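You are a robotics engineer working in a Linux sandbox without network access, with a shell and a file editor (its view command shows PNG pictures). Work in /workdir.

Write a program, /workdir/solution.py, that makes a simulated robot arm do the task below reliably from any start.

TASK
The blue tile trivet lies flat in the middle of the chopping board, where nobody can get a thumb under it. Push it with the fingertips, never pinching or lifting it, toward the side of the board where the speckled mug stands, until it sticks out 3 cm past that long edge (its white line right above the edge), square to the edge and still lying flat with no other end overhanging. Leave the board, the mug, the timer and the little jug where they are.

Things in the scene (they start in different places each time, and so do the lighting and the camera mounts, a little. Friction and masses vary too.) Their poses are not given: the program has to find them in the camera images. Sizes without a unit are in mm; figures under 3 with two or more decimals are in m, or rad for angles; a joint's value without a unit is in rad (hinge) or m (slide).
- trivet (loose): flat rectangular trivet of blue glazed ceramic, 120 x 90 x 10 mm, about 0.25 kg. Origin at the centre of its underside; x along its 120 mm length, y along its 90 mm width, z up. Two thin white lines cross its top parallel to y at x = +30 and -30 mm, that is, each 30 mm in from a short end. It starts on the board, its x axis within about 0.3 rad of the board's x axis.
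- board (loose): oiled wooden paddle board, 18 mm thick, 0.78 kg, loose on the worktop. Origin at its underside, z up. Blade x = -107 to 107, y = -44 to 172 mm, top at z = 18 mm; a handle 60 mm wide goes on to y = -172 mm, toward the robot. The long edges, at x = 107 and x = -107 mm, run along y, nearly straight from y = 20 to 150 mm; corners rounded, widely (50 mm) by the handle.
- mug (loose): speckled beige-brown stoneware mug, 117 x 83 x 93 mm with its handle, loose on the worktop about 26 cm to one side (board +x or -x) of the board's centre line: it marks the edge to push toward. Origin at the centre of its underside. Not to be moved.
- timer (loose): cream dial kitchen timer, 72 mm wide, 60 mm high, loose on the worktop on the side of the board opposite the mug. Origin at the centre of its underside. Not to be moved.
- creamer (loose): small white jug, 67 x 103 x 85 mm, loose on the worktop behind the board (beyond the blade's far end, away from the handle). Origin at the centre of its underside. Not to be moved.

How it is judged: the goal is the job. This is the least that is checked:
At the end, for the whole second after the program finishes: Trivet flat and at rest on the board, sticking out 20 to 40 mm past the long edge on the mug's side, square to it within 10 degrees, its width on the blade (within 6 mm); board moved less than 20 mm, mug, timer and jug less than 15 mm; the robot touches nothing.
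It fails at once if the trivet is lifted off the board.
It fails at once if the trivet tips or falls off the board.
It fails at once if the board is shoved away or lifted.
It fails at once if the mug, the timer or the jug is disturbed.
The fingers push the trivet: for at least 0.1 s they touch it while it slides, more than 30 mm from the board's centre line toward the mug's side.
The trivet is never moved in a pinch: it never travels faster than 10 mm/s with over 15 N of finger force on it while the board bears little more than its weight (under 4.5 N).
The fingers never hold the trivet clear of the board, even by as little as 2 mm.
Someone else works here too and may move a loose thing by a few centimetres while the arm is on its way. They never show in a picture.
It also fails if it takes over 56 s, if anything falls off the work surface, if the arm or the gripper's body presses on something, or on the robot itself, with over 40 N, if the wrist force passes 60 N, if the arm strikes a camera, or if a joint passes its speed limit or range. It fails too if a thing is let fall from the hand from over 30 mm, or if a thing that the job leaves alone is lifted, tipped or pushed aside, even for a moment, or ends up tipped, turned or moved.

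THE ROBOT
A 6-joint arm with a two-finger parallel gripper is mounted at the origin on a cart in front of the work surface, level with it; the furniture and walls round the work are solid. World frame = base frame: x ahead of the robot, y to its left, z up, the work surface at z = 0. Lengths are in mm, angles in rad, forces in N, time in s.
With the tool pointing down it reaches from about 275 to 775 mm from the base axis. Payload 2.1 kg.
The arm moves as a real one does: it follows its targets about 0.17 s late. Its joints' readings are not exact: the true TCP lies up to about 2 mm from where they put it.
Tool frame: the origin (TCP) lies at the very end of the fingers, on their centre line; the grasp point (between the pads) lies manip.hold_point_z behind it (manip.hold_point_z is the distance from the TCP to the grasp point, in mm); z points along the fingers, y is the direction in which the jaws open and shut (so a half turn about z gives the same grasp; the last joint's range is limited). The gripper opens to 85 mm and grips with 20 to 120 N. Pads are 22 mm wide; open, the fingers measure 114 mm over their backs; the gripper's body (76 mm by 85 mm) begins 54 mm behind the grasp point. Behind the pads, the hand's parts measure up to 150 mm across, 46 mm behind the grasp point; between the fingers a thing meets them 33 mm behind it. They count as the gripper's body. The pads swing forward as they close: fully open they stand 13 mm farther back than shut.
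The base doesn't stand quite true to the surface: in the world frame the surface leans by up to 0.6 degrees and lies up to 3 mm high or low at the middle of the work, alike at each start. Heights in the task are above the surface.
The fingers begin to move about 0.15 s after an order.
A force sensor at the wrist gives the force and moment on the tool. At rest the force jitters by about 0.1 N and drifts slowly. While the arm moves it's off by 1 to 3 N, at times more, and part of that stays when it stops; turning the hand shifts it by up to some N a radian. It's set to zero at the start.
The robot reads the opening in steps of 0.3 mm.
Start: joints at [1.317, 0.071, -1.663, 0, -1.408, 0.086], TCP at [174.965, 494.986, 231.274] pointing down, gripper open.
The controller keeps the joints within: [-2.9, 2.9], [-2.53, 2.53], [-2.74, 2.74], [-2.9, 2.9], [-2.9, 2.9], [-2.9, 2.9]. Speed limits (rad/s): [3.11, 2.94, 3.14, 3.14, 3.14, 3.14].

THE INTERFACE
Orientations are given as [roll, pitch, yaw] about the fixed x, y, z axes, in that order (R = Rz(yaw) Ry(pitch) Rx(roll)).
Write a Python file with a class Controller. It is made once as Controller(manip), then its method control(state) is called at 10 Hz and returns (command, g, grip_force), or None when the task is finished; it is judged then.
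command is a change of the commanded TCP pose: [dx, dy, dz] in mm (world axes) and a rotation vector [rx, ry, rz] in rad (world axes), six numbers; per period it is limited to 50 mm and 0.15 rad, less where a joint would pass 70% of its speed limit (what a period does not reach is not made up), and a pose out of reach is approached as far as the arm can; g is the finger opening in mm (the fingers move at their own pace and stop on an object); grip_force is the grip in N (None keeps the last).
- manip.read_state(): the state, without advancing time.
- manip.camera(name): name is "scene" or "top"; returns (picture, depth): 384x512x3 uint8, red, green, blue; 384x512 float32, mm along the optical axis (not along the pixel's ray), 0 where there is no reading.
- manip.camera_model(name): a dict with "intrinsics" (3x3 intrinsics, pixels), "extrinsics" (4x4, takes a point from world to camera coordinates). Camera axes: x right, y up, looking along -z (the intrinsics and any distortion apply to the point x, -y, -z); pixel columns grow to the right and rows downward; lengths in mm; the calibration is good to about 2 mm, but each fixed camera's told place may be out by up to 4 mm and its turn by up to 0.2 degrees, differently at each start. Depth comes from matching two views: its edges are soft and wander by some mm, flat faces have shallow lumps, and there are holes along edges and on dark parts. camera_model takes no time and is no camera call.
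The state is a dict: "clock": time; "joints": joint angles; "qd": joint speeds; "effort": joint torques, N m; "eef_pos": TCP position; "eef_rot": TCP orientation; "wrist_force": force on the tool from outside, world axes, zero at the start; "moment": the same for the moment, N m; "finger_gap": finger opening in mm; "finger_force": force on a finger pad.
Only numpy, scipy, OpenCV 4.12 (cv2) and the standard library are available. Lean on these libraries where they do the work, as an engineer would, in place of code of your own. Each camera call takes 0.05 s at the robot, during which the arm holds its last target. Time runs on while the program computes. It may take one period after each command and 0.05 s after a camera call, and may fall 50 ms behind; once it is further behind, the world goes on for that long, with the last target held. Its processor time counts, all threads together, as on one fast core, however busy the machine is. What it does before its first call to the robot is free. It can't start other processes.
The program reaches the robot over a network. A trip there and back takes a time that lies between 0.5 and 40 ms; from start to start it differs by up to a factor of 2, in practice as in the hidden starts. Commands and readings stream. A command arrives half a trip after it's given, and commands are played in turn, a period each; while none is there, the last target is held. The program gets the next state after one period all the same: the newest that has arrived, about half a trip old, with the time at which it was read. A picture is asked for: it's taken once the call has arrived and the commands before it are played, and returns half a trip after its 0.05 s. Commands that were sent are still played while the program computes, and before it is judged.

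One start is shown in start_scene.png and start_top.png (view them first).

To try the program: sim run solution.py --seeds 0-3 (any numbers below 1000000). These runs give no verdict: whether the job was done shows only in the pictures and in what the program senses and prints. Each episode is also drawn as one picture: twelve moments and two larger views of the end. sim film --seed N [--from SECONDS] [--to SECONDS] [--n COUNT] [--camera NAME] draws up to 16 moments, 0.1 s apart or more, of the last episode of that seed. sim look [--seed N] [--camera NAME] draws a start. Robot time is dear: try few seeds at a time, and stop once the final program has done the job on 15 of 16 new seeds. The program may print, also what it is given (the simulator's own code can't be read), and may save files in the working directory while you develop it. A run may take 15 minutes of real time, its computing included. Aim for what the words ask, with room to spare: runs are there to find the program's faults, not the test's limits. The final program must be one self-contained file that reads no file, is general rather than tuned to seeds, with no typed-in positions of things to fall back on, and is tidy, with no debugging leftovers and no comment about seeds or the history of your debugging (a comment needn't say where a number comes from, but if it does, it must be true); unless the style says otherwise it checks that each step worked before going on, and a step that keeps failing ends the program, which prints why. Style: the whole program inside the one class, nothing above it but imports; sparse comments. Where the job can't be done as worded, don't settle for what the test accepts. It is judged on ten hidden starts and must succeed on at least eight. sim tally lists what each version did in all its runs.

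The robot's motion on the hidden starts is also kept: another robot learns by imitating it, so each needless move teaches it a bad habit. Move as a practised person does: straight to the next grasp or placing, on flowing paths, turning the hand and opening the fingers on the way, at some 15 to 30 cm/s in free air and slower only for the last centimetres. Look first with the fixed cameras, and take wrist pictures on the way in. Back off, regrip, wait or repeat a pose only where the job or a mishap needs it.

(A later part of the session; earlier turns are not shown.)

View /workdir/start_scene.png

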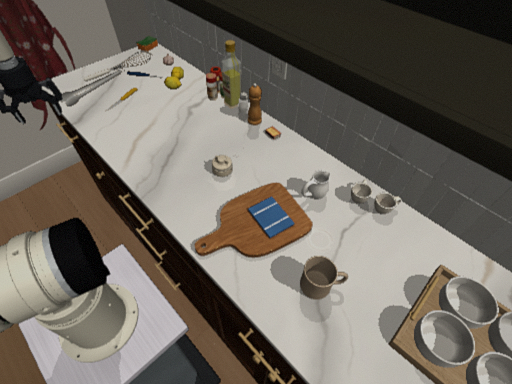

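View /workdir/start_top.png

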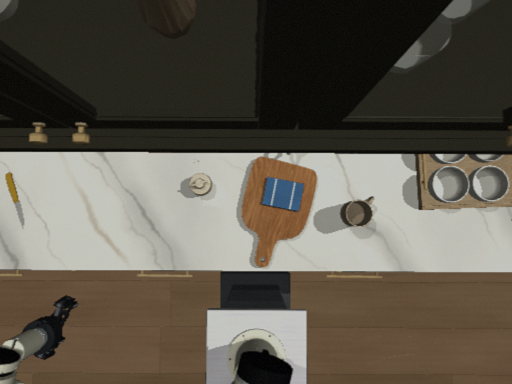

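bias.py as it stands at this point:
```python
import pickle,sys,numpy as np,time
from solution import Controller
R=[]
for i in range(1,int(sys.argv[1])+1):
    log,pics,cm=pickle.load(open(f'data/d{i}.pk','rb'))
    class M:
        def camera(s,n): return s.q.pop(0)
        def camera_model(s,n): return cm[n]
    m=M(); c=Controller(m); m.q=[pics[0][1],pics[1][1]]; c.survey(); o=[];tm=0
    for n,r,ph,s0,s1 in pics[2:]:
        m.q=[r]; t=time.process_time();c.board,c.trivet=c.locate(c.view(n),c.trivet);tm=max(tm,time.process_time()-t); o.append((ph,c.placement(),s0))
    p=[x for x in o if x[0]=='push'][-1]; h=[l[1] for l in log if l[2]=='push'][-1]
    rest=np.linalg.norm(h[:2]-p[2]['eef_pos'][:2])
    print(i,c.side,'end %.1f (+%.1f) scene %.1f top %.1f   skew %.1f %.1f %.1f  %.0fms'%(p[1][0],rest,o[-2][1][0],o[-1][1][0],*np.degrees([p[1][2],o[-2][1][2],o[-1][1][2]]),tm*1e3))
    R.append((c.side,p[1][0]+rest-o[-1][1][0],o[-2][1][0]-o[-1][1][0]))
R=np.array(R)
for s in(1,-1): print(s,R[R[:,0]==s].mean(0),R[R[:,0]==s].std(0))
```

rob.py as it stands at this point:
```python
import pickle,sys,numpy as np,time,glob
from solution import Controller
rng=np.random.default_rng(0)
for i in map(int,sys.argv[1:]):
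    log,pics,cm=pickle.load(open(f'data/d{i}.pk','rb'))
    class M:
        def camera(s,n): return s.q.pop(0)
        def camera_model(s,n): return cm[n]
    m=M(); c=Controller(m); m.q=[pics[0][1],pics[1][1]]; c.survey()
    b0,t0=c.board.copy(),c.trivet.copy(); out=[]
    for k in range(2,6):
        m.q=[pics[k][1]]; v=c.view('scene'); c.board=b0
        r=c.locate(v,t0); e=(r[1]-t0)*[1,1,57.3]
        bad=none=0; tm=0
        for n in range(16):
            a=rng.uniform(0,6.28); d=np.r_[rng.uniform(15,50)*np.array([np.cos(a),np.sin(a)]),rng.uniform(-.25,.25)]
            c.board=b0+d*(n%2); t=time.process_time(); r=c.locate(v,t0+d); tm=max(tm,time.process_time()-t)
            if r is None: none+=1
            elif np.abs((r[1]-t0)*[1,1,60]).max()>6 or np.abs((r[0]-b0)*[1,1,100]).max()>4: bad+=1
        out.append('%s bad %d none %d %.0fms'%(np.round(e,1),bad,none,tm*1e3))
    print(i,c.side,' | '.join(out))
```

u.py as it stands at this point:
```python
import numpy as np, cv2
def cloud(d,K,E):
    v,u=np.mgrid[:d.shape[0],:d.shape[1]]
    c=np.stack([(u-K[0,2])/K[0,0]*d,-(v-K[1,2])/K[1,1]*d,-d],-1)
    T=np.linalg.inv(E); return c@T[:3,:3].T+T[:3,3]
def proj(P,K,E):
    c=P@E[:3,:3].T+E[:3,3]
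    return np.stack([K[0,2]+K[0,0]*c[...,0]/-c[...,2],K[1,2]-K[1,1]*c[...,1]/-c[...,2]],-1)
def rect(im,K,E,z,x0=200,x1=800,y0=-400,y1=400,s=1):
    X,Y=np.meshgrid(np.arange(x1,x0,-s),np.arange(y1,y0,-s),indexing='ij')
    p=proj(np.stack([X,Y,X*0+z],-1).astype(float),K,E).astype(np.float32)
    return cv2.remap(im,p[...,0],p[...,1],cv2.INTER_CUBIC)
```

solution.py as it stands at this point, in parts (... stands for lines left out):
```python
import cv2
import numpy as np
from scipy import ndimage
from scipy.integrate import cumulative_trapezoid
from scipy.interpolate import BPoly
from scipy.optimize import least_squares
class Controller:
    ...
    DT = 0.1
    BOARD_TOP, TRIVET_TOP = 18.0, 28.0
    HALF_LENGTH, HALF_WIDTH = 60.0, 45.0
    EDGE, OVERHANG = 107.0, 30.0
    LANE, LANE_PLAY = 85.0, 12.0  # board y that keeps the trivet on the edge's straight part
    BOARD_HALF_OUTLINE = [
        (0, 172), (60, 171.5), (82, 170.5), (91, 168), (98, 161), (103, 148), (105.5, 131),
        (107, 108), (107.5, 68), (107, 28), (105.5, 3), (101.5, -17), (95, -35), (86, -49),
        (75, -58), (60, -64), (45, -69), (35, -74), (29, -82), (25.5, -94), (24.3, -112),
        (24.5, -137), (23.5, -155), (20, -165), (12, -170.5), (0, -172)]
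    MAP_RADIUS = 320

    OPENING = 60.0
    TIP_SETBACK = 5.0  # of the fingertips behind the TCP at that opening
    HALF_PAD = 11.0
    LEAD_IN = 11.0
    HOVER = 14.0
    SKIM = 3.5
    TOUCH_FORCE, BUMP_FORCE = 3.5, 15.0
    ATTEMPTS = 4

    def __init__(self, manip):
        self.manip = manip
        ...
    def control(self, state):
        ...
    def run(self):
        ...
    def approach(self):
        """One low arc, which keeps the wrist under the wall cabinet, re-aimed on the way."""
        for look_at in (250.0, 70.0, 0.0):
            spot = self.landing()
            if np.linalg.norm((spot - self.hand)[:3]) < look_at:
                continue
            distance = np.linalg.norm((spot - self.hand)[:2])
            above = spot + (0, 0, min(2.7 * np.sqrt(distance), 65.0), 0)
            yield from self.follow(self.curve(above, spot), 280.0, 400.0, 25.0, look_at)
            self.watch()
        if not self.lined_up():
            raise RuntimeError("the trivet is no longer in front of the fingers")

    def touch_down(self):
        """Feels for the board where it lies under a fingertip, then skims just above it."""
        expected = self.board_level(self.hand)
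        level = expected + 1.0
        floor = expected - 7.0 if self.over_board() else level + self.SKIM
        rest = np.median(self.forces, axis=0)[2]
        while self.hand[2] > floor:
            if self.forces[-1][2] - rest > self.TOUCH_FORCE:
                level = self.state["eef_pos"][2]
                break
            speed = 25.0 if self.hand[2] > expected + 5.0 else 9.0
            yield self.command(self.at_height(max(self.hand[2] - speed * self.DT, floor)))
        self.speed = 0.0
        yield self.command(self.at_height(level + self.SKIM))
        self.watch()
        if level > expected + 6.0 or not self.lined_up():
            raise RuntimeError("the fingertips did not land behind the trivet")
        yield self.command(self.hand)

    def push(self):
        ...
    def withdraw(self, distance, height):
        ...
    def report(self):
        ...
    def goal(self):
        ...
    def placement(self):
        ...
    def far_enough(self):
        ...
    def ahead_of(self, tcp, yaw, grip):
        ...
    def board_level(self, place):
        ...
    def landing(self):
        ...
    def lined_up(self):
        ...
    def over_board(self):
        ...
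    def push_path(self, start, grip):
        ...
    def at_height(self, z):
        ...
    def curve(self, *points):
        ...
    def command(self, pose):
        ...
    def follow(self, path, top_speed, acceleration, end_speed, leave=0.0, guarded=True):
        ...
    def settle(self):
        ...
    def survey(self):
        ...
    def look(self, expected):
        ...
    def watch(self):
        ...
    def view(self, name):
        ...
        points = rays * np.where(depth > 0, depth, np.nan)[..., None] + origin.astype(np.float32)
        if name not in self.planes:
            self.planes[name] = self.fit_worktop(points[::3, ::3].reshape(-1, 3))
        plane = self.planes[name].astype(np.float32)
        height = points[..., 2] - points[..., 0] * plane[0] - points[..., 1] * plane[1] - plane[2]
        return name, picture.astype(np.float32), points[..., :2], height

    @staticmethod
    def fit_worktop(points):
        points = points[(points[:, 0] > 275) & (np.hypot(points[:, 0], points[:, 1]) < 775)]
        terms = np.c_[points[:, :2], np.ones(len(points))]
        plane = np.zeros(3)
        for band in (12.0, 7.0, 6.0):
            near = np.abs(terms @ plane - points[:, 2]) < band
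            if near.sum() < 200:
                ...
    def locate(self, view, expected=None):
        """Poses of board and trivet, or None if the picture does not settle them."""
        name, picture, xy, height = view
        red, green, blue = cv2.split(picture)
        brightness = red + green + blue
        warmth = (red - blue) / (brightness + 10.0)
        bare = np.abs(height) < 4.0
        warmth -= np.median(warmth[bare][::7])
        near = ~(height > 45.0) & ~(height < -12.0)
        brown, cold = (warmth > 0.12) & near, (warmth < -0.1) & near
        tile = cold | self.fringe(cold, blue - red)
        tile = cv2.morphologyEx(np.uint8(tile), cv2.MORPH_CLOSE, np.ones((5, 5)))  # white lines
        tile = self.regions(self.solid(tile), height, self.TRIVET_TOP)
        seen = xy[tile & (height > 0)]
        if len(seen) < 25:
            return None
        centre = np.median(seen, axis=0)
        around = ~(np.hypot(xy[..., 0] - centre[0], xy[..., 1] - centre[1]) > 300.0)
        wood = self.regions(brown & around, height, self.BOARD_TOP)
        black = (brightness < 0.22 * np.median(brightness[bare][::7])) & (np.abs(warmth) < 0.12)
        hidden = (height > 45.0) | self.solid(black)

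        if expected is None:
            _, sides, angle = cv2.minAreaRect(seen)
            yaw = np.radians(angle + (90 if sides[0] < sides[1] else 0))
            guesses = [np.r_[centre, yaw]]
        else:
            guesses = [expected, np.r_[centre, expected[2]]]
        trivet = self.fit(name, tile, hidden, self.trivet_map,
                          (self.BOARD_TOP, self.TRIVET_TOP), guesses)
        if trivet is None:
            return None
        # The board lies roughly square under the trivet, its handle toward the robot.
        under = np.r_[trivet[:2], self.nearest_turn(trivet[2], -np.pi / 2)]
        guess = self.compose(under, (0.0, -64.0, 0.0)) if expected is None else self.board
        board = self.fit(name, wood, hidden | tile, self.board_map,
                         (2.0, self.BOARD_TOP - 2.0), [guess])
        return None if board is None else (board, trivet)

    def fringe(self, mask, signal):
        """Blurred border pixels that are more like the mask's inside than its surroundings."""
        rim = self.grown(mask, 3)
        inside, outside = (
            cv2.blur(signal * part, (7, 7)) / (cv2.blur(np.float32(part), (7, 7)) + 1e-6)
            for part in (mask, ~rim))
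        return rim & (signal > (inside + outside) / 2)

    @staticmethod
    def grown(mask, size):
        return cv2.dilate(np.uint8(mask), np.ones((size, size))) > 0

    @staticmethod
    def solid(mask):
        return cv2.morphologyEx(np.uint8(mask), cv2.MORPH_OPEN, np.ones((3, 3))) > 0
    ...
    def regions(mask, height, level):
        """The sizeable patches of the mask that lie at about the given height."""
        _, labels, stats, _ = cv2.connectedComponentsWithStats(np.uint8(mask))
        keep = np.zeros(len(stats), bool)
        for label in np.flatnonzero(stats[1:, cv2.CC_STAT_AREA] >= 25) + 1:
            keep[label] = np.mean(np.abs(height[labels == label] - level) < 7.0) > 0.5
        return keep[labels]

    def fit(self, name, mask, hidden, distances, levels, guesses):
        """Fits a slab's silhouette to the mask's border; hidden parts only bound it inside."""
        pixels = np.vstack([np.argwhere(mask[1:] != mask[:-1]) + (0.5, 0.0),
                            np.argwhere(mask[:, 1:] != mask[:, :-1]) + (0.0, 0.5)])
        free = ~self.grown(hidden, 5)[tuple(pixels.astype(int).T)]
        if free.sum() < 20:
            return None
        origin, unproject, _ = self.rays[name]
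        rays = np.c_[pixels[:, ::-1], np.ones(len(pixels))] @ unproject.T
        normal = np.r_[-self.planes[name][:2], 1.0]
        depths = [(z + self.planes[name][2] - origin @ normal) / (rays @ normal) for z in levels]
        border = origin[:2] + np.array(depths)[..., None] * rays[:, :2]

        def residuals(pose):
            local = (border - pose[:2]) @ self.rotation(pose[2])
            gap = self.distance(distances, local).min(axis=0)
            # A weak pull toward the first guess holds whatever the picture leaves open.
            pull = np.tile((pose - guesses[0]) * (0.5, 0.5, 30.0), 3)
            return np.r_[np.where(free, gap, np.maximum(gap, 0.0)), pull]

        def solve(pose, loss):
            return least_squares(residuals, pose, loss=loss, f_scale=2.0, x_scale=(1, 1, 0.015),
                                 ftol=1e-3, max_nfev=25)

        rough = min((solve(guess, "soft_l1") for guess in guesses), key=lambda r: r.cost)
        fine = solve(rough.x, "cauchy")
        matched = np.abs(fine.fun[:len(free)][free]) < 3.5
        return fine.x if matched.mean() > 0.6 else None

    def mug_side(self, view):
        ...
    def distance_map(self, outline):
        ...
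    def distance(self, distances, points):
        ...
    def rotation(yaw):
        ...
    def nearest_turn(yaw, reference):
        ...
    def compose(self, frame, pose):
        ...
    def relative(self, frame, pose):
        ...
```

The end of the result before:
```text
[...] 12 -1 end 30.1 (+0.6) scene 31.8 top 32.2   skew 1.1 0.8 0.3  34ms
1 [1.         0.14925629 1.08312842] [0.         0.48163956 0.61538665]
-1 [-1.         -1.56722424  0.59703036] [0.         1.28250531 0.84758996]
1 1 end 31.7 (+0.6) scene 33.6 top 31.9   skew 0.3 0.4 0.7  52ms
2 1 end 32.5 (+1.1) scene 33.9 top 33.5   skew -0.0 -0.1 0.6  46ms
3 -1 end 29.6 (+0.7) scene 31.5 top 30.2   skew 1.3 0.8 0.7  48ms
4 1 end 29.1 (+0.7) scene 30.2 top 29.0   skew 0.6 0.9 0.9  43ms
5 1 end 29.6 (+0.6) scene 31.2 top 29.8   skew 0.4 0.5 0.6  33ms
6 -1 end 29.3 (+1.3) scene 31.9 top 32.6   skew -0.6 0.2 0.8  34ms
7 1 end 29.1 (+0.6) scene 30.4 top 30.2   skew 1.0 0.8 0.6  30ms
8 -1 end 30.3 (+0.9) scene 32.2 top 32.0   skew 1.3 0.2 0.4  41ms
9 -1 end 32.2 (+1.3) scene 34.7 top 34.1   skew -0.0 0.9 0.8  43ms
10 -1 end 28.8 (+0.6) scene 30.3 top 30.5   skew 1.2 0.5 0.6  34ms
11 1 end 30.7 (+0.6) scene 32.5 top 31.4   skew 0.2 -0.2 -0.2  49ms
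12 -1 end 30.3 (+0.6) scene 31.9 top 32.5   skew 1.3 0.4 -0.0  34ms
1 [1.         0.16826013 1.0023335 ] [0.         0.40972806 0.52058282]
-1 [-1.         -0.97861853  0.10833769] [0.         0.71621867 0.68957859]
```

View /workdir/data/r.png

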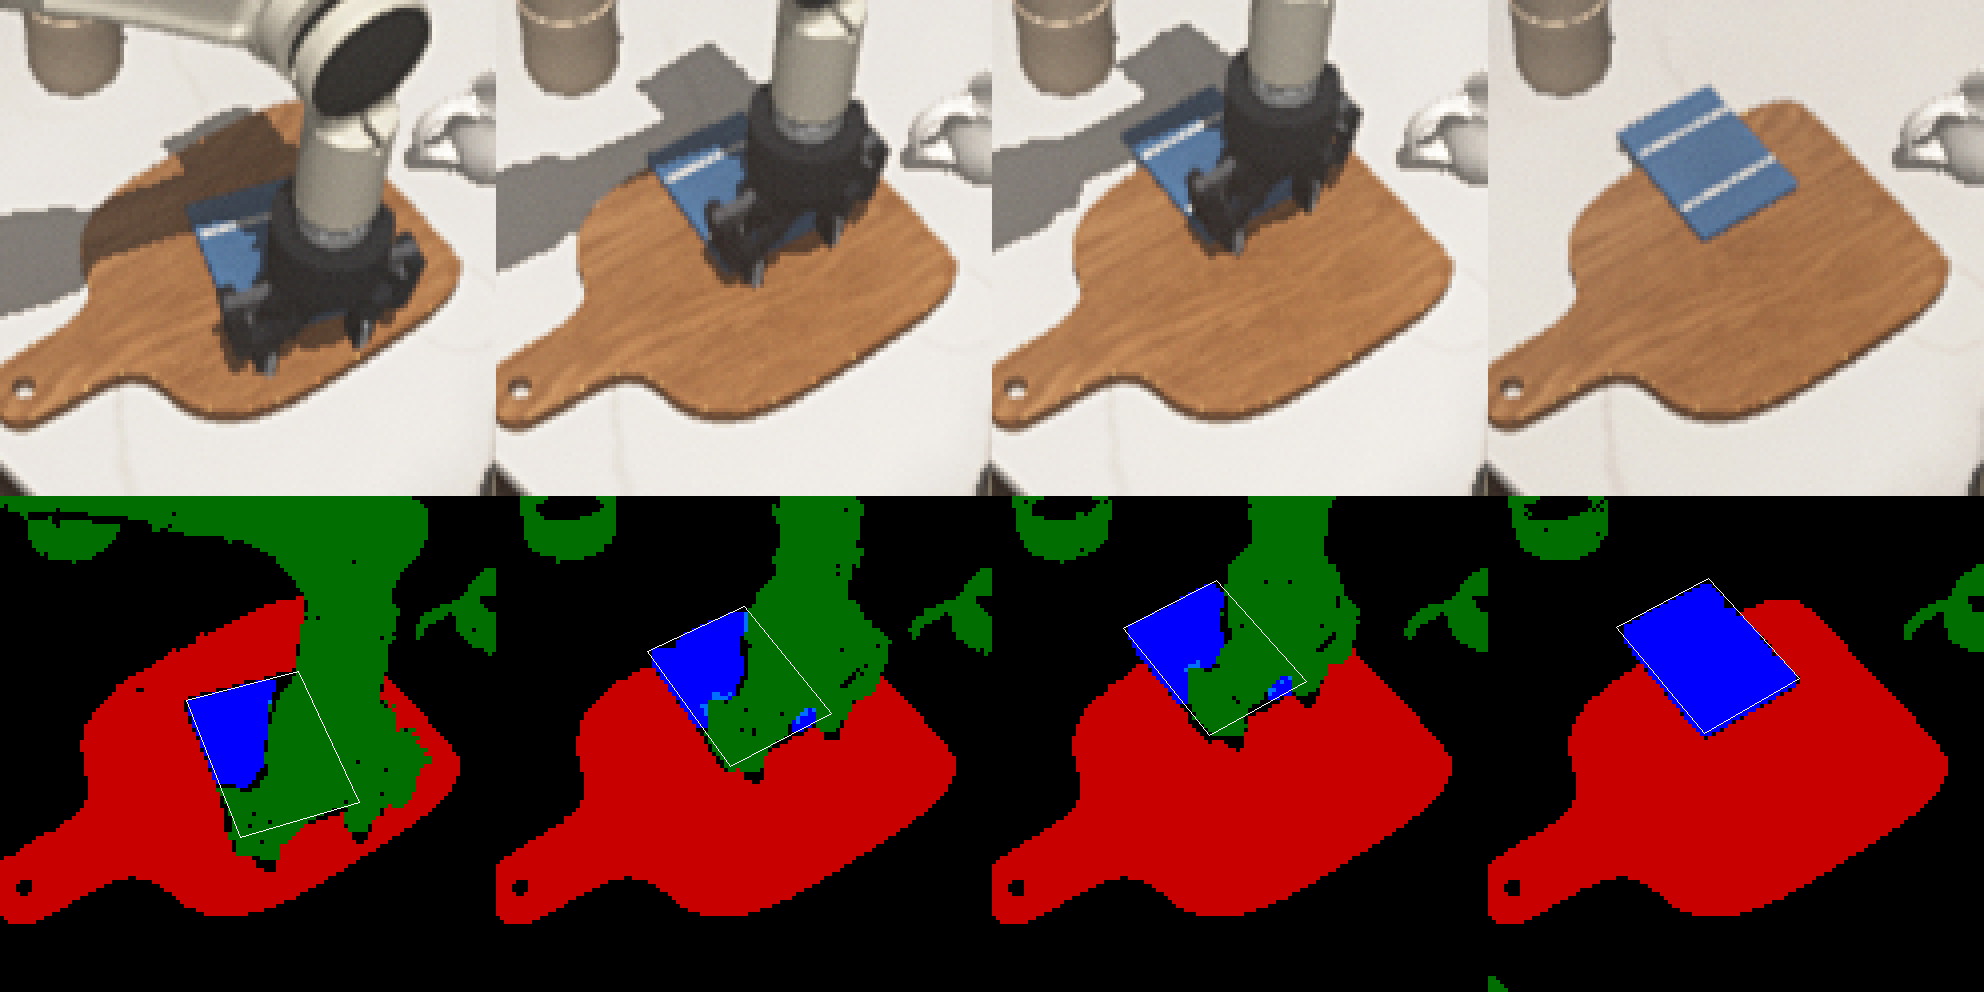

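```bash
cd /workdir; python3 - <<'E'
import pickle,numpy as np,cv2
from solution import Controller
for i in range(1,13):
    log,pics,cm=pickle.load(open(f'data/d{i}.pk','rb'))
    class M:
        def camera(s,n): return s.q.pop(0)
        def camera_model(s,n): return cm[n]
    m=M(); c=Controller(m); m.q=[pics[0][1],pics[1][1]]; c.survey(); W=[];B=[]
    for n,r,ph,s0,s1 in pics[2:8]:
        m.q=[r]; v=c.view(n); c.board,c.trivet=c.locate(v,c.trivet); _,p,xy,h=v
        w=(p[...,0]-p[...,2])/(p.sum(-1)+10); w-=np.median(w[abs(h)<4]); l=(xy-c.trivet[:2])@c.rotation(c.trivet[2])
        k=(abs(l[...,0])<54)&(abs(abs(l[...,0])-30)>7)&(abs(l[...,1])<39)&~c.grown(~(h<36),5)
        W.append(w[k]);B.append(p.sum(-1)[k])
    W=np.concatenate(W);B=np.concatenate(B);d=B<.65*np.percentile(B,90)
    print(i,'lit %.2f'%np.median(W[~d]),'shade',d.sum(),np.round(np.percentile(W[d],[50,90]),2) if d.any() else '')
E
mk(){ cat solution.py devtail.py > $1; cat >> $1 <<E
Dev = Controller
class Controller(Dev):
    n=0
    def fake(self):
        self.trivet=self.compose(self.trivet,$3)
    def survey(self):
        super().survey(); self.fake()
    def look(self,e):
        self.n+=1
        if self.n<$2: return True
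        return super().look(e)
    def over_board(self): return $4 and super().over_board()
E
}
mk fa.py 2 "(25.,20.,.1)" False; mk fb.py 3 "(32.,-15.,-.1)" True; mk fc.py 4 "(30.,5.,0.)" True
sim run fa.py --seeds 10; sim run fb.py --seeds 11; sim run fc.py --seeds 12
```

```text
1 lit -0.26 shade 191 [-0.24 -0.21]
2 lit -0.27 shade 0 
3 lit -0.23 shade 287 [-0.25 -0.23]
4 lit -0.22 shade 320 [-0.17 -0.15]
5 lit -0.22 shade 101 [-0.12 -0.1 ]
6 lit -0.22 shade 174 [-0.18 -0.16]
7 lit -0.19 shade 284 [-0.15 -0.14]
8 lit -0.26 shade 548 [-0.26 -0.25]
9 lit -0.19 shade 309 [-0.11 -0.09]
10 lit -0.23 shade 0 
11 lit -0.27 shade 616 [-0.27 -0.25]
12 lit -0.21 shade 84 [-0.16 -0.15]
seed 10: ran (10.33 s, 0.07 s of it while the program computed)
  peaks (forces smoothed over 0.04 s; joint_speed as a share of its limit): {'wrist_N': 1.1, 'joint_speed': 0.31}
  printed:
    0.00 start     side 1 board [463.89 -50.26  -1.78] over -46.2 y 46.3 skew 11.6  tcp rel -553.0 -338.5 z-lvl 216.9
    2.57 approach  side 1 board [463.78 -50.29  -1.78] over -46.3 y 46.5 skew 11.9  tcp rel -125.4 -36.1 z-lvl 73.6
    3.12 approach  side 1 board [463.82 -50.36  -1.78] over -46.4 y 46.5 skew 11.8  tcp rel -82.5 -1.9 z-lvl 18.8
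    3.67 touch     side 1 board [463.9  -50.34  -1.78] over -46.3 y 46.3 skew 11.6  tcp rel -82.1 0.0 z-lvl 6.3
    5.22 push      side 1 board [463.66 -50.23  -1.78] over 0.3 y 64.6 skew 2.9  tcp rel -67.1 2.5 z-lvl 4.7
    5.88 push      side 1 board [463.66 -50.16  -1.78] over 28.9 y 71.9 skew 0.4  tcp rel -67.1 3.3 z-lvl 4.7
    Done: overhang 28.9 mm, skew 0.4 deg, centre at board y = 72 mm
    8.93 truth     side 1 board [463.75 -50.24  -1.78] over 30.1 y 72.1 skew 0.5  tcp rel -377.4 -350.0 z-lvl 185.9
    8.93 truth     side 1 board [463.79 -49.82  -1.78] over 30.4 y 71.8 skew 0.3  tcp rel -376.2 -350.9 z-lvl 185.9
    saved 13
seed 10 drawn, picture: /workdir/pics/film_23_10.png
1 run
seed 11: ran (11.92 s)
  peaks (forces smoothed over 0.04 s; joint_speed as a share of its limit): {'wrist_N': 14.33, 'joint_speed': 0.3}
  printed:
    0.00 start     side 1 board [429.25  -0.73  -1.85] over -64.9 y 68.2 skew -12.6  tcp rel -279.4 -524.3 z-lvl 218.1
    2.90 approach  side 1 board [428.94  -0.89  -1.85] over -65.1 y 68.6 skew -12.4  tcp rel -50.0 -9.8 z-lvl 21.4
    At 2.9 s: the trivet is no longer in front of the fingers
    3.56 withdraw  side 1 board [428.97  -0.68  -1.85] over -64.8 y 68.6 skew -12.4  tcp rel -78.4 -7.0 z-lvl 30.9
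    4.01 approach  side 1 board [429.17  -0.77  -1.85] over -64.5 y 68.5 skew -12.5  tcp rel -81.9 -1.6 z-lvl 20.0
    5.26 touch     side 1 board [429.1   -0.91  -1.85] over -64.9 y 68.5 skew -12.5  tcp rel -82.2 -0.3 z-lvl -0.7
    6.91 push      side 1 board [428.83  -1.27  -1.86] over -1.0 y 71.7 skew -1.9  tcp rel -70.4 -0.8 z-lvl 3.1
    7.56 push      side 1 board [429.    -0.67  -1.85] over 30.0 y 73.3 skew 0.8  tcp rel -70.5 -0.1 z-lvl 3.1
    Done: overhang 30.0 mm, skew 0.8 deg, centre at board y = 73 mm
    10.51 truth     side 1 board [ 4.2934e+02 -2.7000e-01 -1.8500e+00] over 32.8 y 72.6 skew 0.3  tcp rel -320.8 -324.5 z-lvl 186.9
    10.51 truth     side 1 board [428.11  -1.23  -1.85] over 31.6 y 72.7 skew 0.4  tcp rel -320.3 -324.3 z-lvl 186.9
    saved 14
seed 11 drawn, picture: /workdir/pics/film_24_11.png
1 run
seed 12: ran (11.72 s, 0.06 s of it while the program computed)
  peaks (forces smoothed over 0.04 s; joint_speed as a share of its limit): {'wrist_N': 58.48, 'joint_speed': 0.3}
  printed:
    0.00 start     side -1 board [439.88  83.35  -1.77] over -39.6 y 49.1 skew -13.2  tcp rel 247.1 457.4 z-lvl 220.4
    3.36 touch     side -1 board [439.77  82.81  -1.76] over -38.2 y 51.1 skew -13.5  tcp rel -52.3 5.4 z-lvl 10.8
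    At 3.4 s: the fingertips did not land behind the trivet
    4.01 withdraw UNSEEN side -1 board [439.77  82.81  -1.76] over -38.2 y 51.1 skew -13.5  tcp rel -81.6 5.6 z-lvl 32.2
    4.47 approach  side -1 board [439.75  83.04  -1.77] over -38.7 y 51.4 skew -11.8  tcp rel -82.1 4.4 z-lvl 18.2
    5.52 touch     side -1 board [439.64  83.16  -1.77] over -39.2 y 51.6 skew -11.6  tcp rel -81.1 2.8 z-lvl 1.1
    6.97 push     UNSEEN side -1 board [439.77  82.81  -1.76] over 9.9 y 68.3 skew -3.1  tcp rel -75.0 0.0 z-lvl 4.9
    7.52 push      side -1 board [439.77  83.08  -1.77] over 31.2 y 100.5 skew 2.3  tcp rel -75.7 30.6 z-lvl 4.9
    At 7.5 s: the trivet slipped from the fingertips
    8.17 withdraw  side -1 board [439.7   83.14  -1.77] over 28.0 y 73.1 skew 1.5  tcp rel -101.1 0.9 z-lvl 28.2
    Done: overhang 28.0 mm, skew 1.5 deg, centre at board y = 73 mm
    10.32 truth     side -1 board [439.83  83.3   -1.77] over 29.5 y 72.2 skew 0.6  tcp rel 101.2 299.1 z-lvl 189.0
    10.32 truth     side -1 board [438.45  83.84  -1.77] over 28.8 y 71.9 skew 0.6  tcp rel 101.4 297.7 z-lvl 189.0
    saved 15
seed 12 drawn, picture: /workdir/pics/film_25_12.png
1 run
```

```bash
cd /workdir; python3 show.py 15 3 5 6 7; python3 - <<'E'
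import pickle,numpy as np,cv2
from solution import Controller
for i in range(1,16):
    log,pics,cm=pickle.load(open(f'data/d{i}.pk','rb'))
    class M:
        def camera(s,n): return s.q.pop(0)
        def camera_model(s,n): return cm[n]
    m=M(); c=Controller(m); m.q=[pics[0][1],pics[1][1]]; c.survey(); W=[];G=[];B=[]
    for n,r,ph,s0,s1 in pics[2:8]:
        m.q=[r]; v=c.view(n); _,p,xy,h=v
        b=p.sum(-1);w=(p[...,0]-p[...,2])/(b+10); w-=np.median(w[abs(h)<4]); mb=np.median(b[abs(h)<4])
        near=np.hypot(*(xy-c.board[:2]).transpose(2,0,1))<260
        W.append(w[near&~c.grown(~(abs(h)<6),5)&(b<.75*mb)])
        tcp=np.hypot(*(xy-s0['eef_pos'][:2]).transpose(2,0,1))<70
        k=tcp&~c.grown(~((h>45)&(h<170)),3); G.append(w[k]);B.append(b[k]/mb)
    W,G,B=map(np.concatenate,(W,G,B))
    print(i,'counter shade',np.round(np.percentile(W,[1,50,99]),2),'hand',np.round(np.percentile(G,[5,50,95]),2),np.round(np.percentile(B,[50,90]),2))
E
```

View /workdir/data/r.png

```text
15 1 scene start -39.4 49.2 -13.1 [439.89  83.34  -1.77]
15 2 scene touch -38.2 50.4 -13.1 [439.77  82.81  -1.76]
cannot unpack non-iterable NoneType object
15 3 scene withdraw -38.2 50.4 -13.1 [439.77  82.81  -1.76]
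15 4 scene approach -38.7 51.3 -11.8 [439.75  83.04  -1.77]
15 5 scene touch -39.2 51.8 -11.4 [439.64  83.16  -1.77]
cannot unpack non-iterable NoneType object
15 6 scene push -39.2 51.8 -11.4 [439.64  83.16  -1.77]
15 7 scene push 31.1 100.6 2.2 [439.77  83.09  -1.77]
15 8 scene withdraw 28.0 73.2 1.3 [439.7   83.14  -1.77]
15 9 scene truth 29.5 72.2 0.5 [439.83  83.3   -1.77]
15 10 top truth 28.8 71.9 0.6 [438.45  83.84  -1.77]
1 counter shade [-0.01  0.01  0.02] hand [-0.13 -0.04  0.03] [0.07 0.21]
2 counter shade [-0.    0.01  0.02] hand [-0.13 -0.06  0.01] [0.07 0.17]
3 counter shade [0.03 0.04 0.05] hand [-0.15 -0.02  0.09] [0.06 0.24]
4 counter shade [0.02 0.03 0.04] hand [-0.01  0.01  0.03] [0.18 0.24]
5 counter shade [0.01 0.02 0.03] hand [-0.01  0.02  0.04] [0.15 0.21]
6 counter shade [0.01 0.01 0.02] hand [-0.02  0.02  0.04] [0.18 0.27]
7 counter shade [0.03 0.05 0.06] hand [0.01 0.03 0.06] [0.19 0.23]
8 counter shade [0.01 0.02 0.02] hand [-0.16 -0.03  0.05] [0.07 0.23]
9 counter shade [0.01 0.02 0.03] hand [-0.01  0.02  0.05] [0.22 0.34]
10 counter shade [0.01 0.01 0.02] hand [-0.02  0.01  0.05] [0.16 0.28]
11 counter shade [-0.    0.01  0.01] hand [-0.12 -0.05 -0.01] [0.1  0.22]
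12 counter shade [0.   0.01 0.02] hand [-0.01  0.01  0.03] [0.24 0.31]
13 counter shade [0.01 0.01 0.02] hand [-0.01  0.01  0.03] [0.22 0.29]
14 counter shade [-0.    0.    0.01] hand [-0.15 -0.05  0.02] [0.08 0.23]
15 counter shade [-0.01  0.01  0.02] hand [-0.1   0.01  0.06] [0.16 0.3 ]
```

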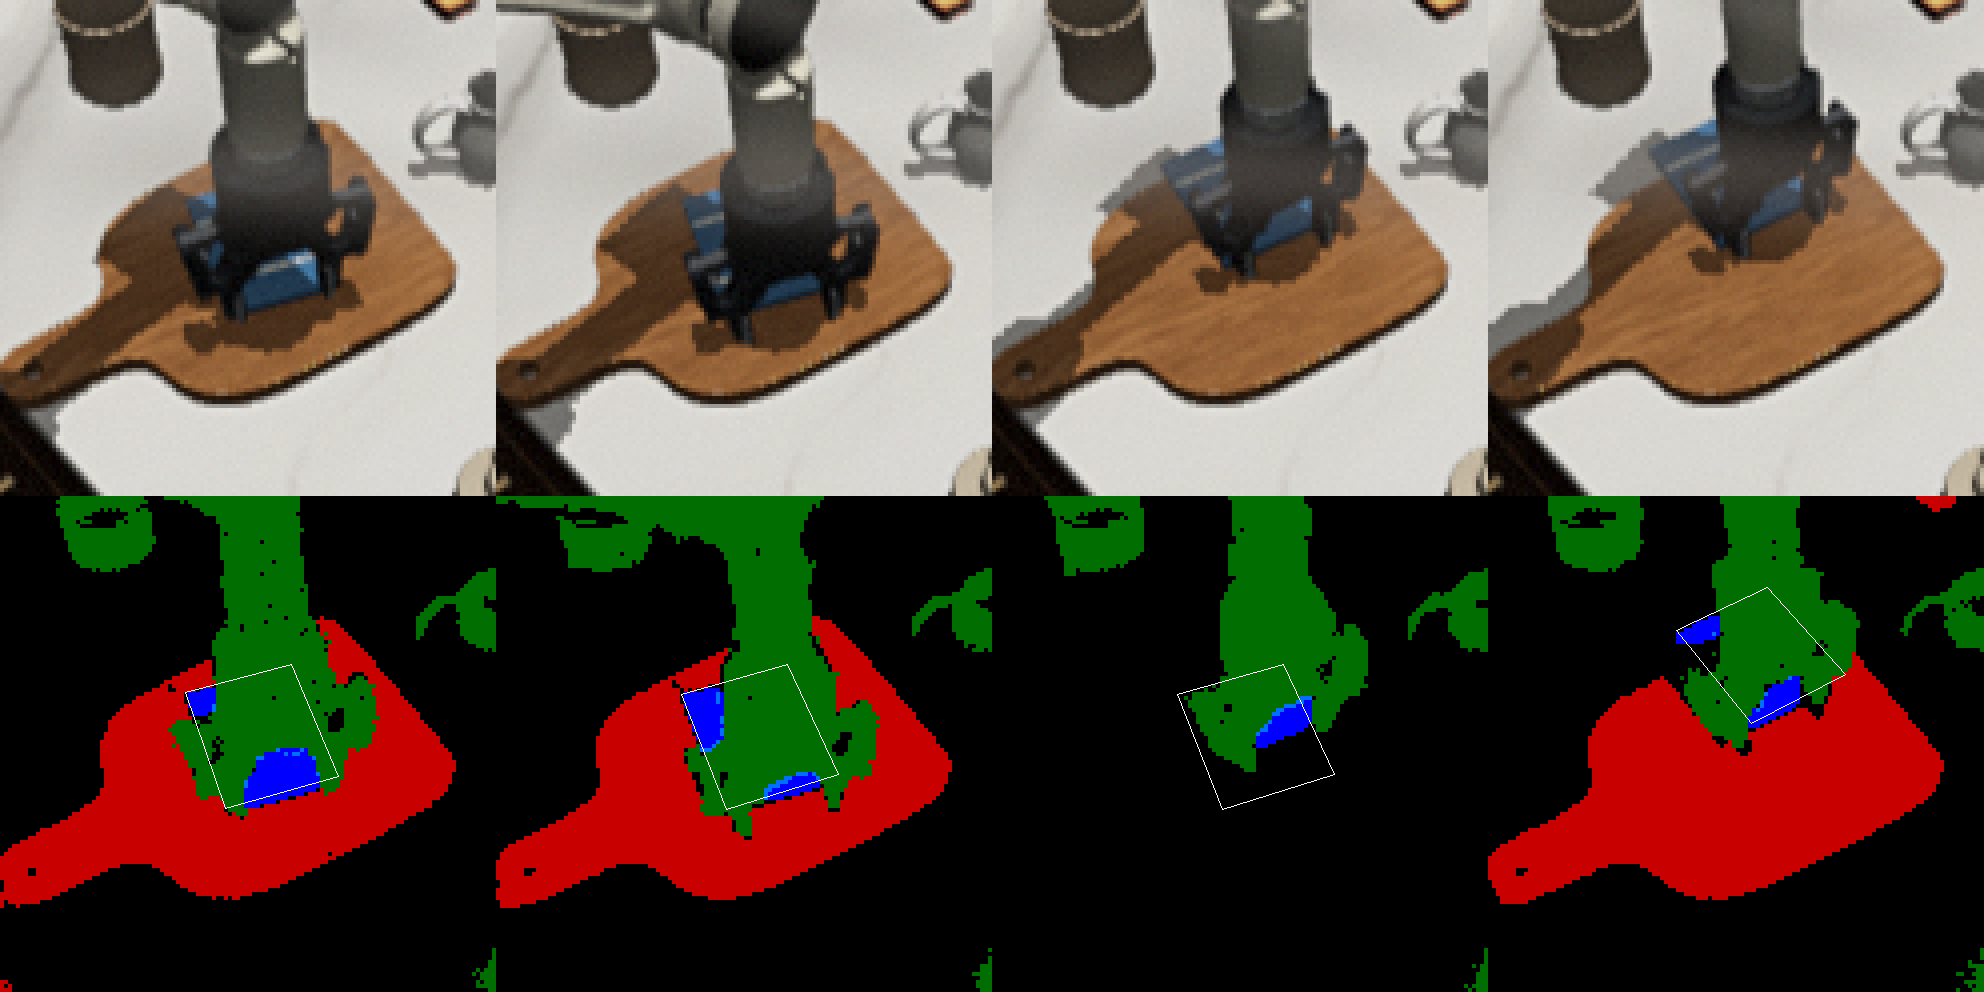

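```bash
cd /workdir; python3 - <<'E'
s=open('solution.py').read()
i=s.index("        red, green, blue ="); j=s.index("        if expected is None:")
s=s[:i]+'''        red, green, blue = cv2.split(picture)
        brightness = red + green + blue
        bare = np.abs(height) < 4.0
        white = np.median(picture[bare][::7], axis=0)
        tint = red - blue - brightness * (white[0] - white[2]) / white.sum()
        warmth = tint / (brightness + 0.2 * white.sum())
        near = ~(height > 45.0) & ~(height < -12.0)
        cold = (warmth < -0.035) & near & ~(height < 10.0)
        tile = cv2.morphologyEx(np.uint8(self.trimmed(cold, -tint)), cv2.MORPH_CLOSE,
                                np.ones((5, 5)))  # bridges the white lines
        tile = self.regions(self.solid(tile), height, self.TRIVET_TOP)
        seen = xy[tile & (height > 0)]
        if len(seen) < 25:
            return None
        centre = np.median(seen, axis=0)
        around = ~(np.hypot(xy[..., 0] - centre[0], xy[..., 1] - centre[1]) > 300.0)
        wood = self.regions((warmth > 0.085) & near & around, height, self.BOARD_TOP)
        black = (brightness < 0.22 * white.sum()) & ~tile & ~wood
        clear = ~self.grown((height > 45.0) | self.solid(black), 5)
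        beside_tile = clear & self.grown(wood | (height < 15.0), 5)
        beside_board = clear & self.grown(height < 10.0, 7) & ~self.grown(tile, 5)

'''+s[j:]
s=s.replace("self.fit(name, tile, hidden,","self.fit(name, tile, beside_tile,").replace("self.fit(name, wood, hidden | tile,","self.fit(name, wood, beside_board,")
s=s.replace("def fit(self, name, mask, hidden,","def fit(self, name, mask, trusted,").replace("free = ~self.grown(hidden, 5)[","free = trusted[")
s=s.replace("border; hidden parts only bound it inside.","border; untrusted parts need only lie inside.")
i=s.index("    def fringe("); j=s.index("    @staticmethod\n    def grown(")
s=s[:i]+'''    def trimmed(self, mask, signal):
        """Moves the mask's blurred border to where the signal is halfway between in and out."""
        core, rim = ~self.grown(~mask, 3), self.grown(mask, 3)
        inside, outside = (
            cv2.blur(signal * part, (7, 7)) / (cv2.blur(np.float32(part), (7, 7)) + 1e-6)
            for part in (mask, ~rim))
        return core | (rim & (signal > (inside + outside) / 2))

'''+s[j:]
s=s.replace("speed = 25.0 if self.hand[2] > expected + 5.0","speed = 15.0 if self.hand[2] > expected + 4.0").replace("280.0, 400.0, 25.0, look_at","280.0, 400.0, 15.0, look_at").replace("HOVER = 14.0","HOVER = 13.5")
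open('solution.py','w').write(s)
E
python3 bias.py 14;  python3 show.py 15 3 5 6 7
```

View /workdir/data/r.png

```text
1 1 end 30.5 (+0.6) scene 32.7 top 31.7   skew 0.4 0.6 0.6  36ms
2 1 end 32.0 (+1.1) scene 33.8 top 33.5   skew -0.1 0.1 0.5  46ms
3 -1 end 29.3 (+0.7) scene 31.0 top 30.3   skew 1.0 0.9 0.8  48ms
4 1 end 29.5 (+0.7) scene 30.3 top 28.9   skew 0.8 1.0 0.9  46ms
5 1 end 29.6 (+0.6) scene 31.7 top 30.0   skew 0.9 0.9 0.5  36ms
6 -1 end 28.8 (+1.3) scene 31.6 top 32.8   skew -0.5 0.2 0.7  34ms
7 1 end 29.4 (+0.6) scene 30.7 top 30.2   skew 1.3 0.9 0.8  33ms
8 -1 end 30.2 (+0.9) scene 31.8 top 32.1   skew 1.4 0.6 0.5  34ms
9 -1 end 32.2 (+1.3) scene 34.6 top 34.2   skew 0.8 1.1 0.8  51ms
10 -1 end 28.4 (+0.6) scene 30.6 top 30.5   skew 1.0 0.6 0.6  36ms
11 1 end 30.5 (+0.6) scene 32.1 top 31.9   skew -0.0 -0.3 -0.3  44ms
12 -1 end 30.0 (+0.6) scene 31.5 top 32.7   skew 1.2 0.6 -0.1  36ms
13 1 end 28.6 (+1.3) scene 30.7 top 30.4   skew 0.5 0.6 0.3  38ms
14 1 end 29.6 (+1.1) scene 32.3 top 31.6   skew 0.4 0.4 0.5  36ms
1 [ 1.         -0.24624146  0.73016264] [0.         0.65485712 0.51761021]
-1 [-1.         -1.38961274 -0.24561258] [0.         0.84912657 0.78373223]
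15 1 scene start -39.8 49.0 -13.2 [440.16  83.71  -1.77]
15 2 scene touch -38.8 49.5 -12.8 [440.11  83.02  -1.76]
15 3 scene withdraw -38.8 50.9 -12.5 [440.14  83.25  -1.77]
15 4 scene approach -39.4 50.6 -12.2 [440.14  83.3   -1.77]
15 5 scene touch -40.2 50.9 -12.0 [440.07  83.47  -1.77]
15 6 scene push 9.4 68.5 -0.7 [440.16  83.22  -1.77]
15 7 scene push 29.3 73.4 1.6 [440.09  83.22  -1.77]
15 8 scene withdraw 27.8 72.7 -0.2 [440.05  83.23  -1.77]
15 9 scene truth 28.8 72.2 0.4 [440.06  83.6   -1.77]
15 10 top truth 29.0 72.0 0.6 [438.52  83.54  -1.77]
```

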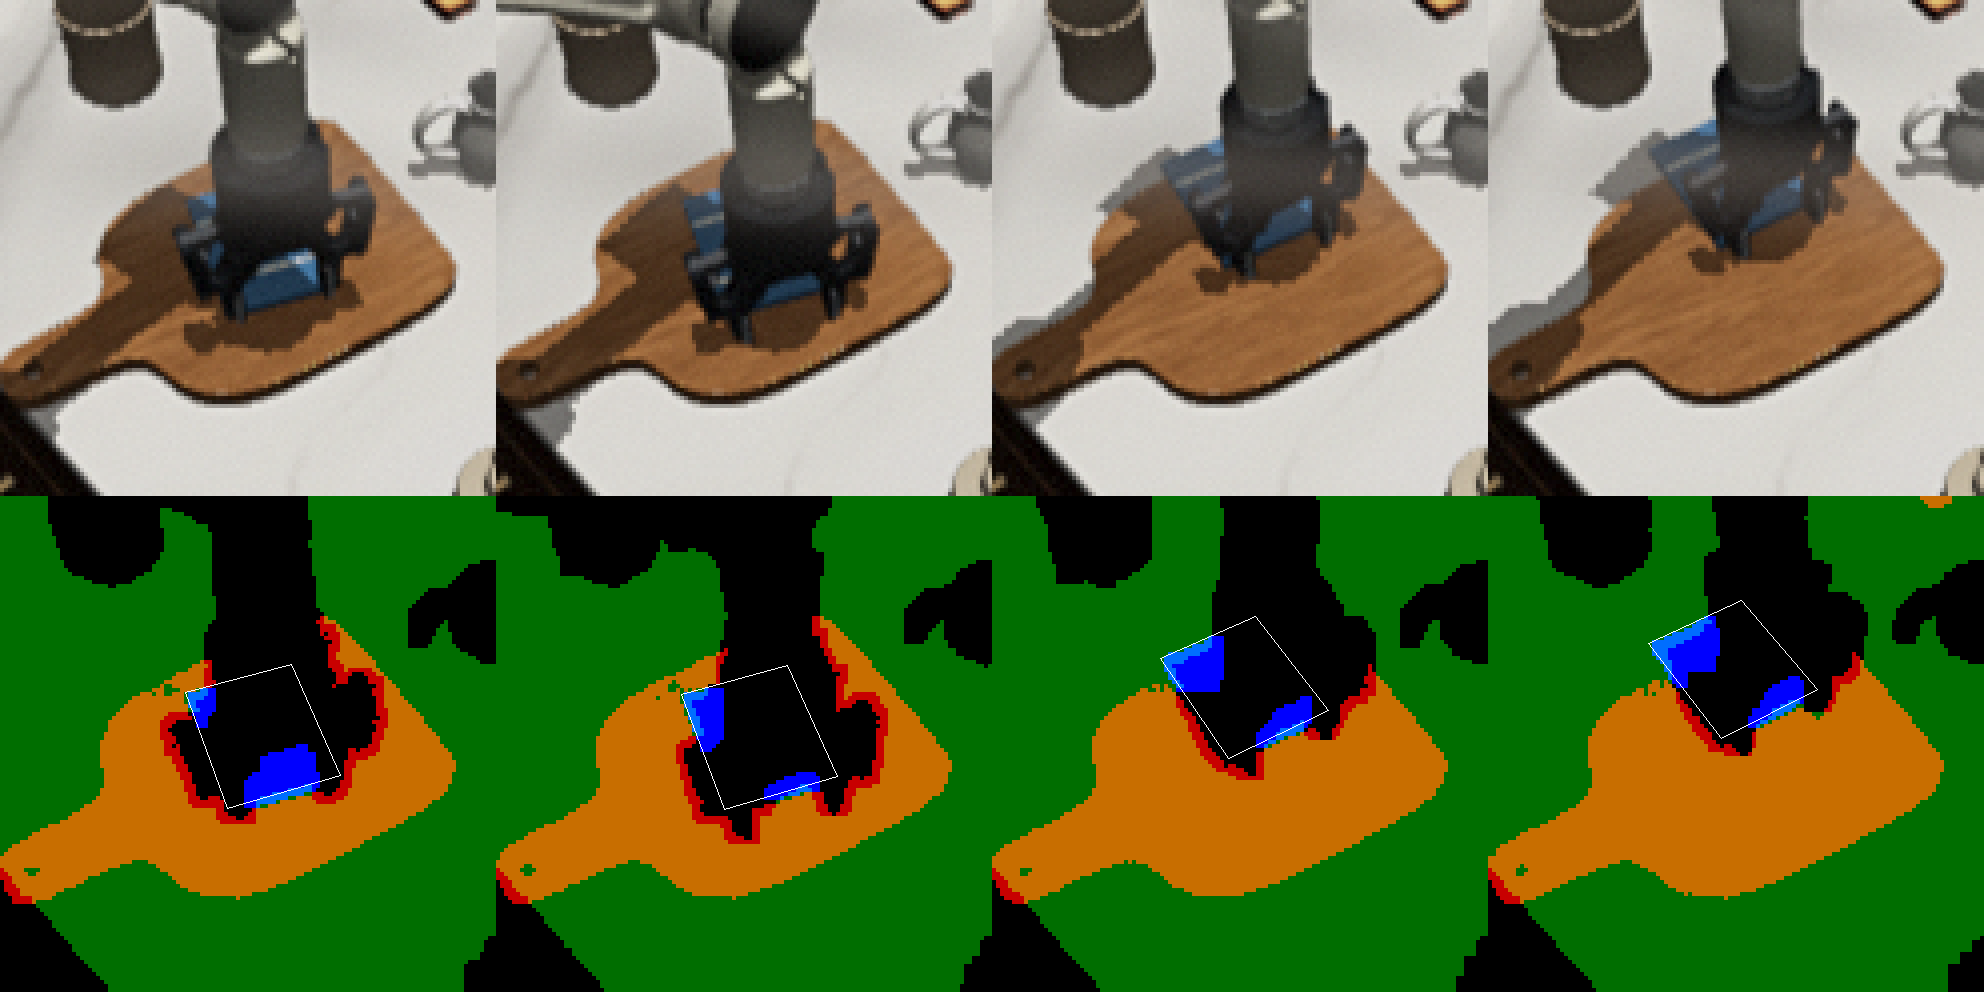

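```bash
cd /workdir; sed -i 's/warmth > 0.085/warmth > 0.075/' solution.py; python3 rob.py 1 2 3 4 5 6 7 8 9 10 11 12 13 15 | sed 's/ [0-9]*ms//g'; cat > haze.py <<'E'
import pickle,sys,numpy as np,cv2
from solution import Controller
from u import proj
rng=np.random.default_rng(1); N=0;none=0;bad=0;E=[]
for i in range(1,16):
    log,pics,cm=pickle.load(open(f'data/d{i}.pk','rb'))
    class M:
        def camera(s,n): return s.q.pop(0)
        def camera_model(s,n): return cm[n]
    pics=[p for p in pics if p[2]!='truth']
    m=M(); c=Controller(m); m.q=[pics[0][1],pics[1][1]]; c.survey(); ref=[]; side=c.side; t0=c.trivet.copy()
    for p in pics[2:]:
        m.q=[p[1]]; c.look(c.trivet); ref.append((c.trivet.copy(),c.placement()))
    for k in range(4):
        uv=proj(np.r_[t0[:2],28],cm['scene']['intrinsics'],cm['scene']['extrinsics'])+rng.normal(0,20,2)
        Y,X=np.mgrid[:384,:512]; a=(rng.uniform(.3,.7)*np.exp(-((X-uv[0])**2+(Y-uv[1])**2)/2/25**2))[...,None]
        gain=rng.uniform(.55,1.1)*np.array([1+(t:=rng.uniform(-.1,.1)),1,1-t])
        def f(r):
            im=r[0].astype(np.float32); im=im*(1-a)+a*(cv2.GaussianBlur(im,(0,0),12)*.8+25)
            return np.clip(im*gain+rng.normal(0,2,im.shape),0,255).astype(np.uint8),r[1]
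        c=Controller(m); m.q=[f(pics[0][1]),f(pics[1][1])]
        try: c.survey()
        except RuntimeError as e: print(i,k,e); continue
        assert c.side==side
        if abs(c.trivet-t0).max()>3: print(i,k,'survey off',c.trivet-t0)
        for p,(t,pl) in zip(pics[2:],ref):
            m.q=[f(p[1])]; N+=1
            if not c.look(t+rng.normal(0,1,3)*[3,3,.02]): none+=1; print(i,k,p[2],'none',a.max().round(2)); continue
            e=(np.array(c.placement())-pl)*[1,1,57.3]; E.append(e)
            if abs(e).max()>4: bad+=1; print(i,k,p[2],np.round(e,1),a.max().round(2))
print(N,none,bad,np.mean(E,0),np.std(E,0))
E
python3 haze.py
```

```text
1 1 [0.1 0.2 0. ] bad 0 none 0 | [-0.   0.1  0.1] bad 0 none 0 | [ 0. -0. -0.] bad 0 none 0 | [-0. -0. -0.] bad 0 none 0
2 1 [0. 0. 0.] bad 0 none 0 | [0. 0. 0.] bad 0 none 0 | [ 0.   0.1 -0. ] bad 0 none 0 | [-0.   0.5  0.3] bad 0 none 0
3 -1 [0.1 0.1 0. ] bad 0 none 0 | [ 0.7  1.5 -0.3] bad 0 none 0 | [ 1.4 -0.7  2.2] bad 0 none 0 | [ 1.1 -0.8  1.9] bad 0 none 0
4 1 [ 0.1  0.2 -0. ] bad 0 none 0 | [ 0.1  0.1 -0. ] bad 0 none 0 | [ 0.1  0.1 -0.1] bad 0 none 0 | [0.  0.1 0. ] bad 0 none 0
5 1 [ 0. -0. -0.] bad 0 none 0 | [ 0. -0. -0.] bad 0 none 0 | [0. 0. 0.] bad 0 none 0 | [-0.  -0.1  0.1] bad 0 none 0
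6 -1 [0.  0.1 0. ] bad 0 none 0 | [ 0.6  1.1 -0.5] bad 0 none 0 | [ 0.5 -1.3  0.1] bad 0 none 0 | [ 0.5 -1.3  0.1] bad 0 none 0
7 1 [0.1 0.1 0.1] bad 0 none 0 | [0.1 0.1 0.1] bad 0 none 0 | [0.  0.1 0.1] bad 0 none 0 | [0.  0.1 0.1] bad 0 none 0
8 -1 [ 0.   0.1 -0.1] bad 0 none 0 | [ 0.4  0.3 -0.5] bad 0 none 0 | [ 0.7 -0.1  0.8] bad 0 none 0 | [ 0.4 -0.4  0.3] bad 0 none 0
9 -1 [ 0.1 -0.  -0. ] bad 0 none 0 | [ 0.6  1.  -0.2] bad 0 none 0 | [ 0.1 -1.3  1.1] bad 0 none 0 | [-0.6 -1.9 -0.6] bad 0 none 0
10 -1 [ 0.  0. -0.] bad 0 none 0 | [ 1.   1.6 -0.6] bad 0 none 0 | [ 1.3 -1.2  1.3] bad 0 none 0 | [-0.1 -2.  -0.2] bad 0 none 0
11 1 [-0.   0.1  0. ] bad 0 none 0 | [ 0.1  0.1 -0.1] bad 0 none 0 | [ 0.1  0.3 -0.1] bad 0 none 0 | [ 0.2  0.4 -0.2] bad 0 none 0
12 -1 [ 0.1 -0.   0. ] bad 0 none 0 | [ 0.4  0.2 -0.6] bad 0 none 0 | [ 0.1  0.  -0.1] bad 0 none 0 | [0.1 0.  0.1] bad 0 none 0
13 1 [0.  0.1 0.3] bad 0 none 0 | [0.  0.1 0.3] bad 0 none 0 | [-0.1  0.   0.1] bad 0 none 0 | [  7.7 -49.3  -8.7] bad 16 none 0
15 -1 [0.7 0.4 0.5] bad 0 none 0 | [1.8 0.1 0.5] bad 0 none 0 | [ 1.2 -0.2  0.3] bad 0 none 0 | [ 1.4 -0.9  0.8] bad 0 none 0
5 1 push none 0.67
15 1 push [0.5 4.2 2. ] 0.35
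360 1 1 [-0.01000058  0.18904699  0.03706056] [0.6541309  0.55379276 0.54667464]
```

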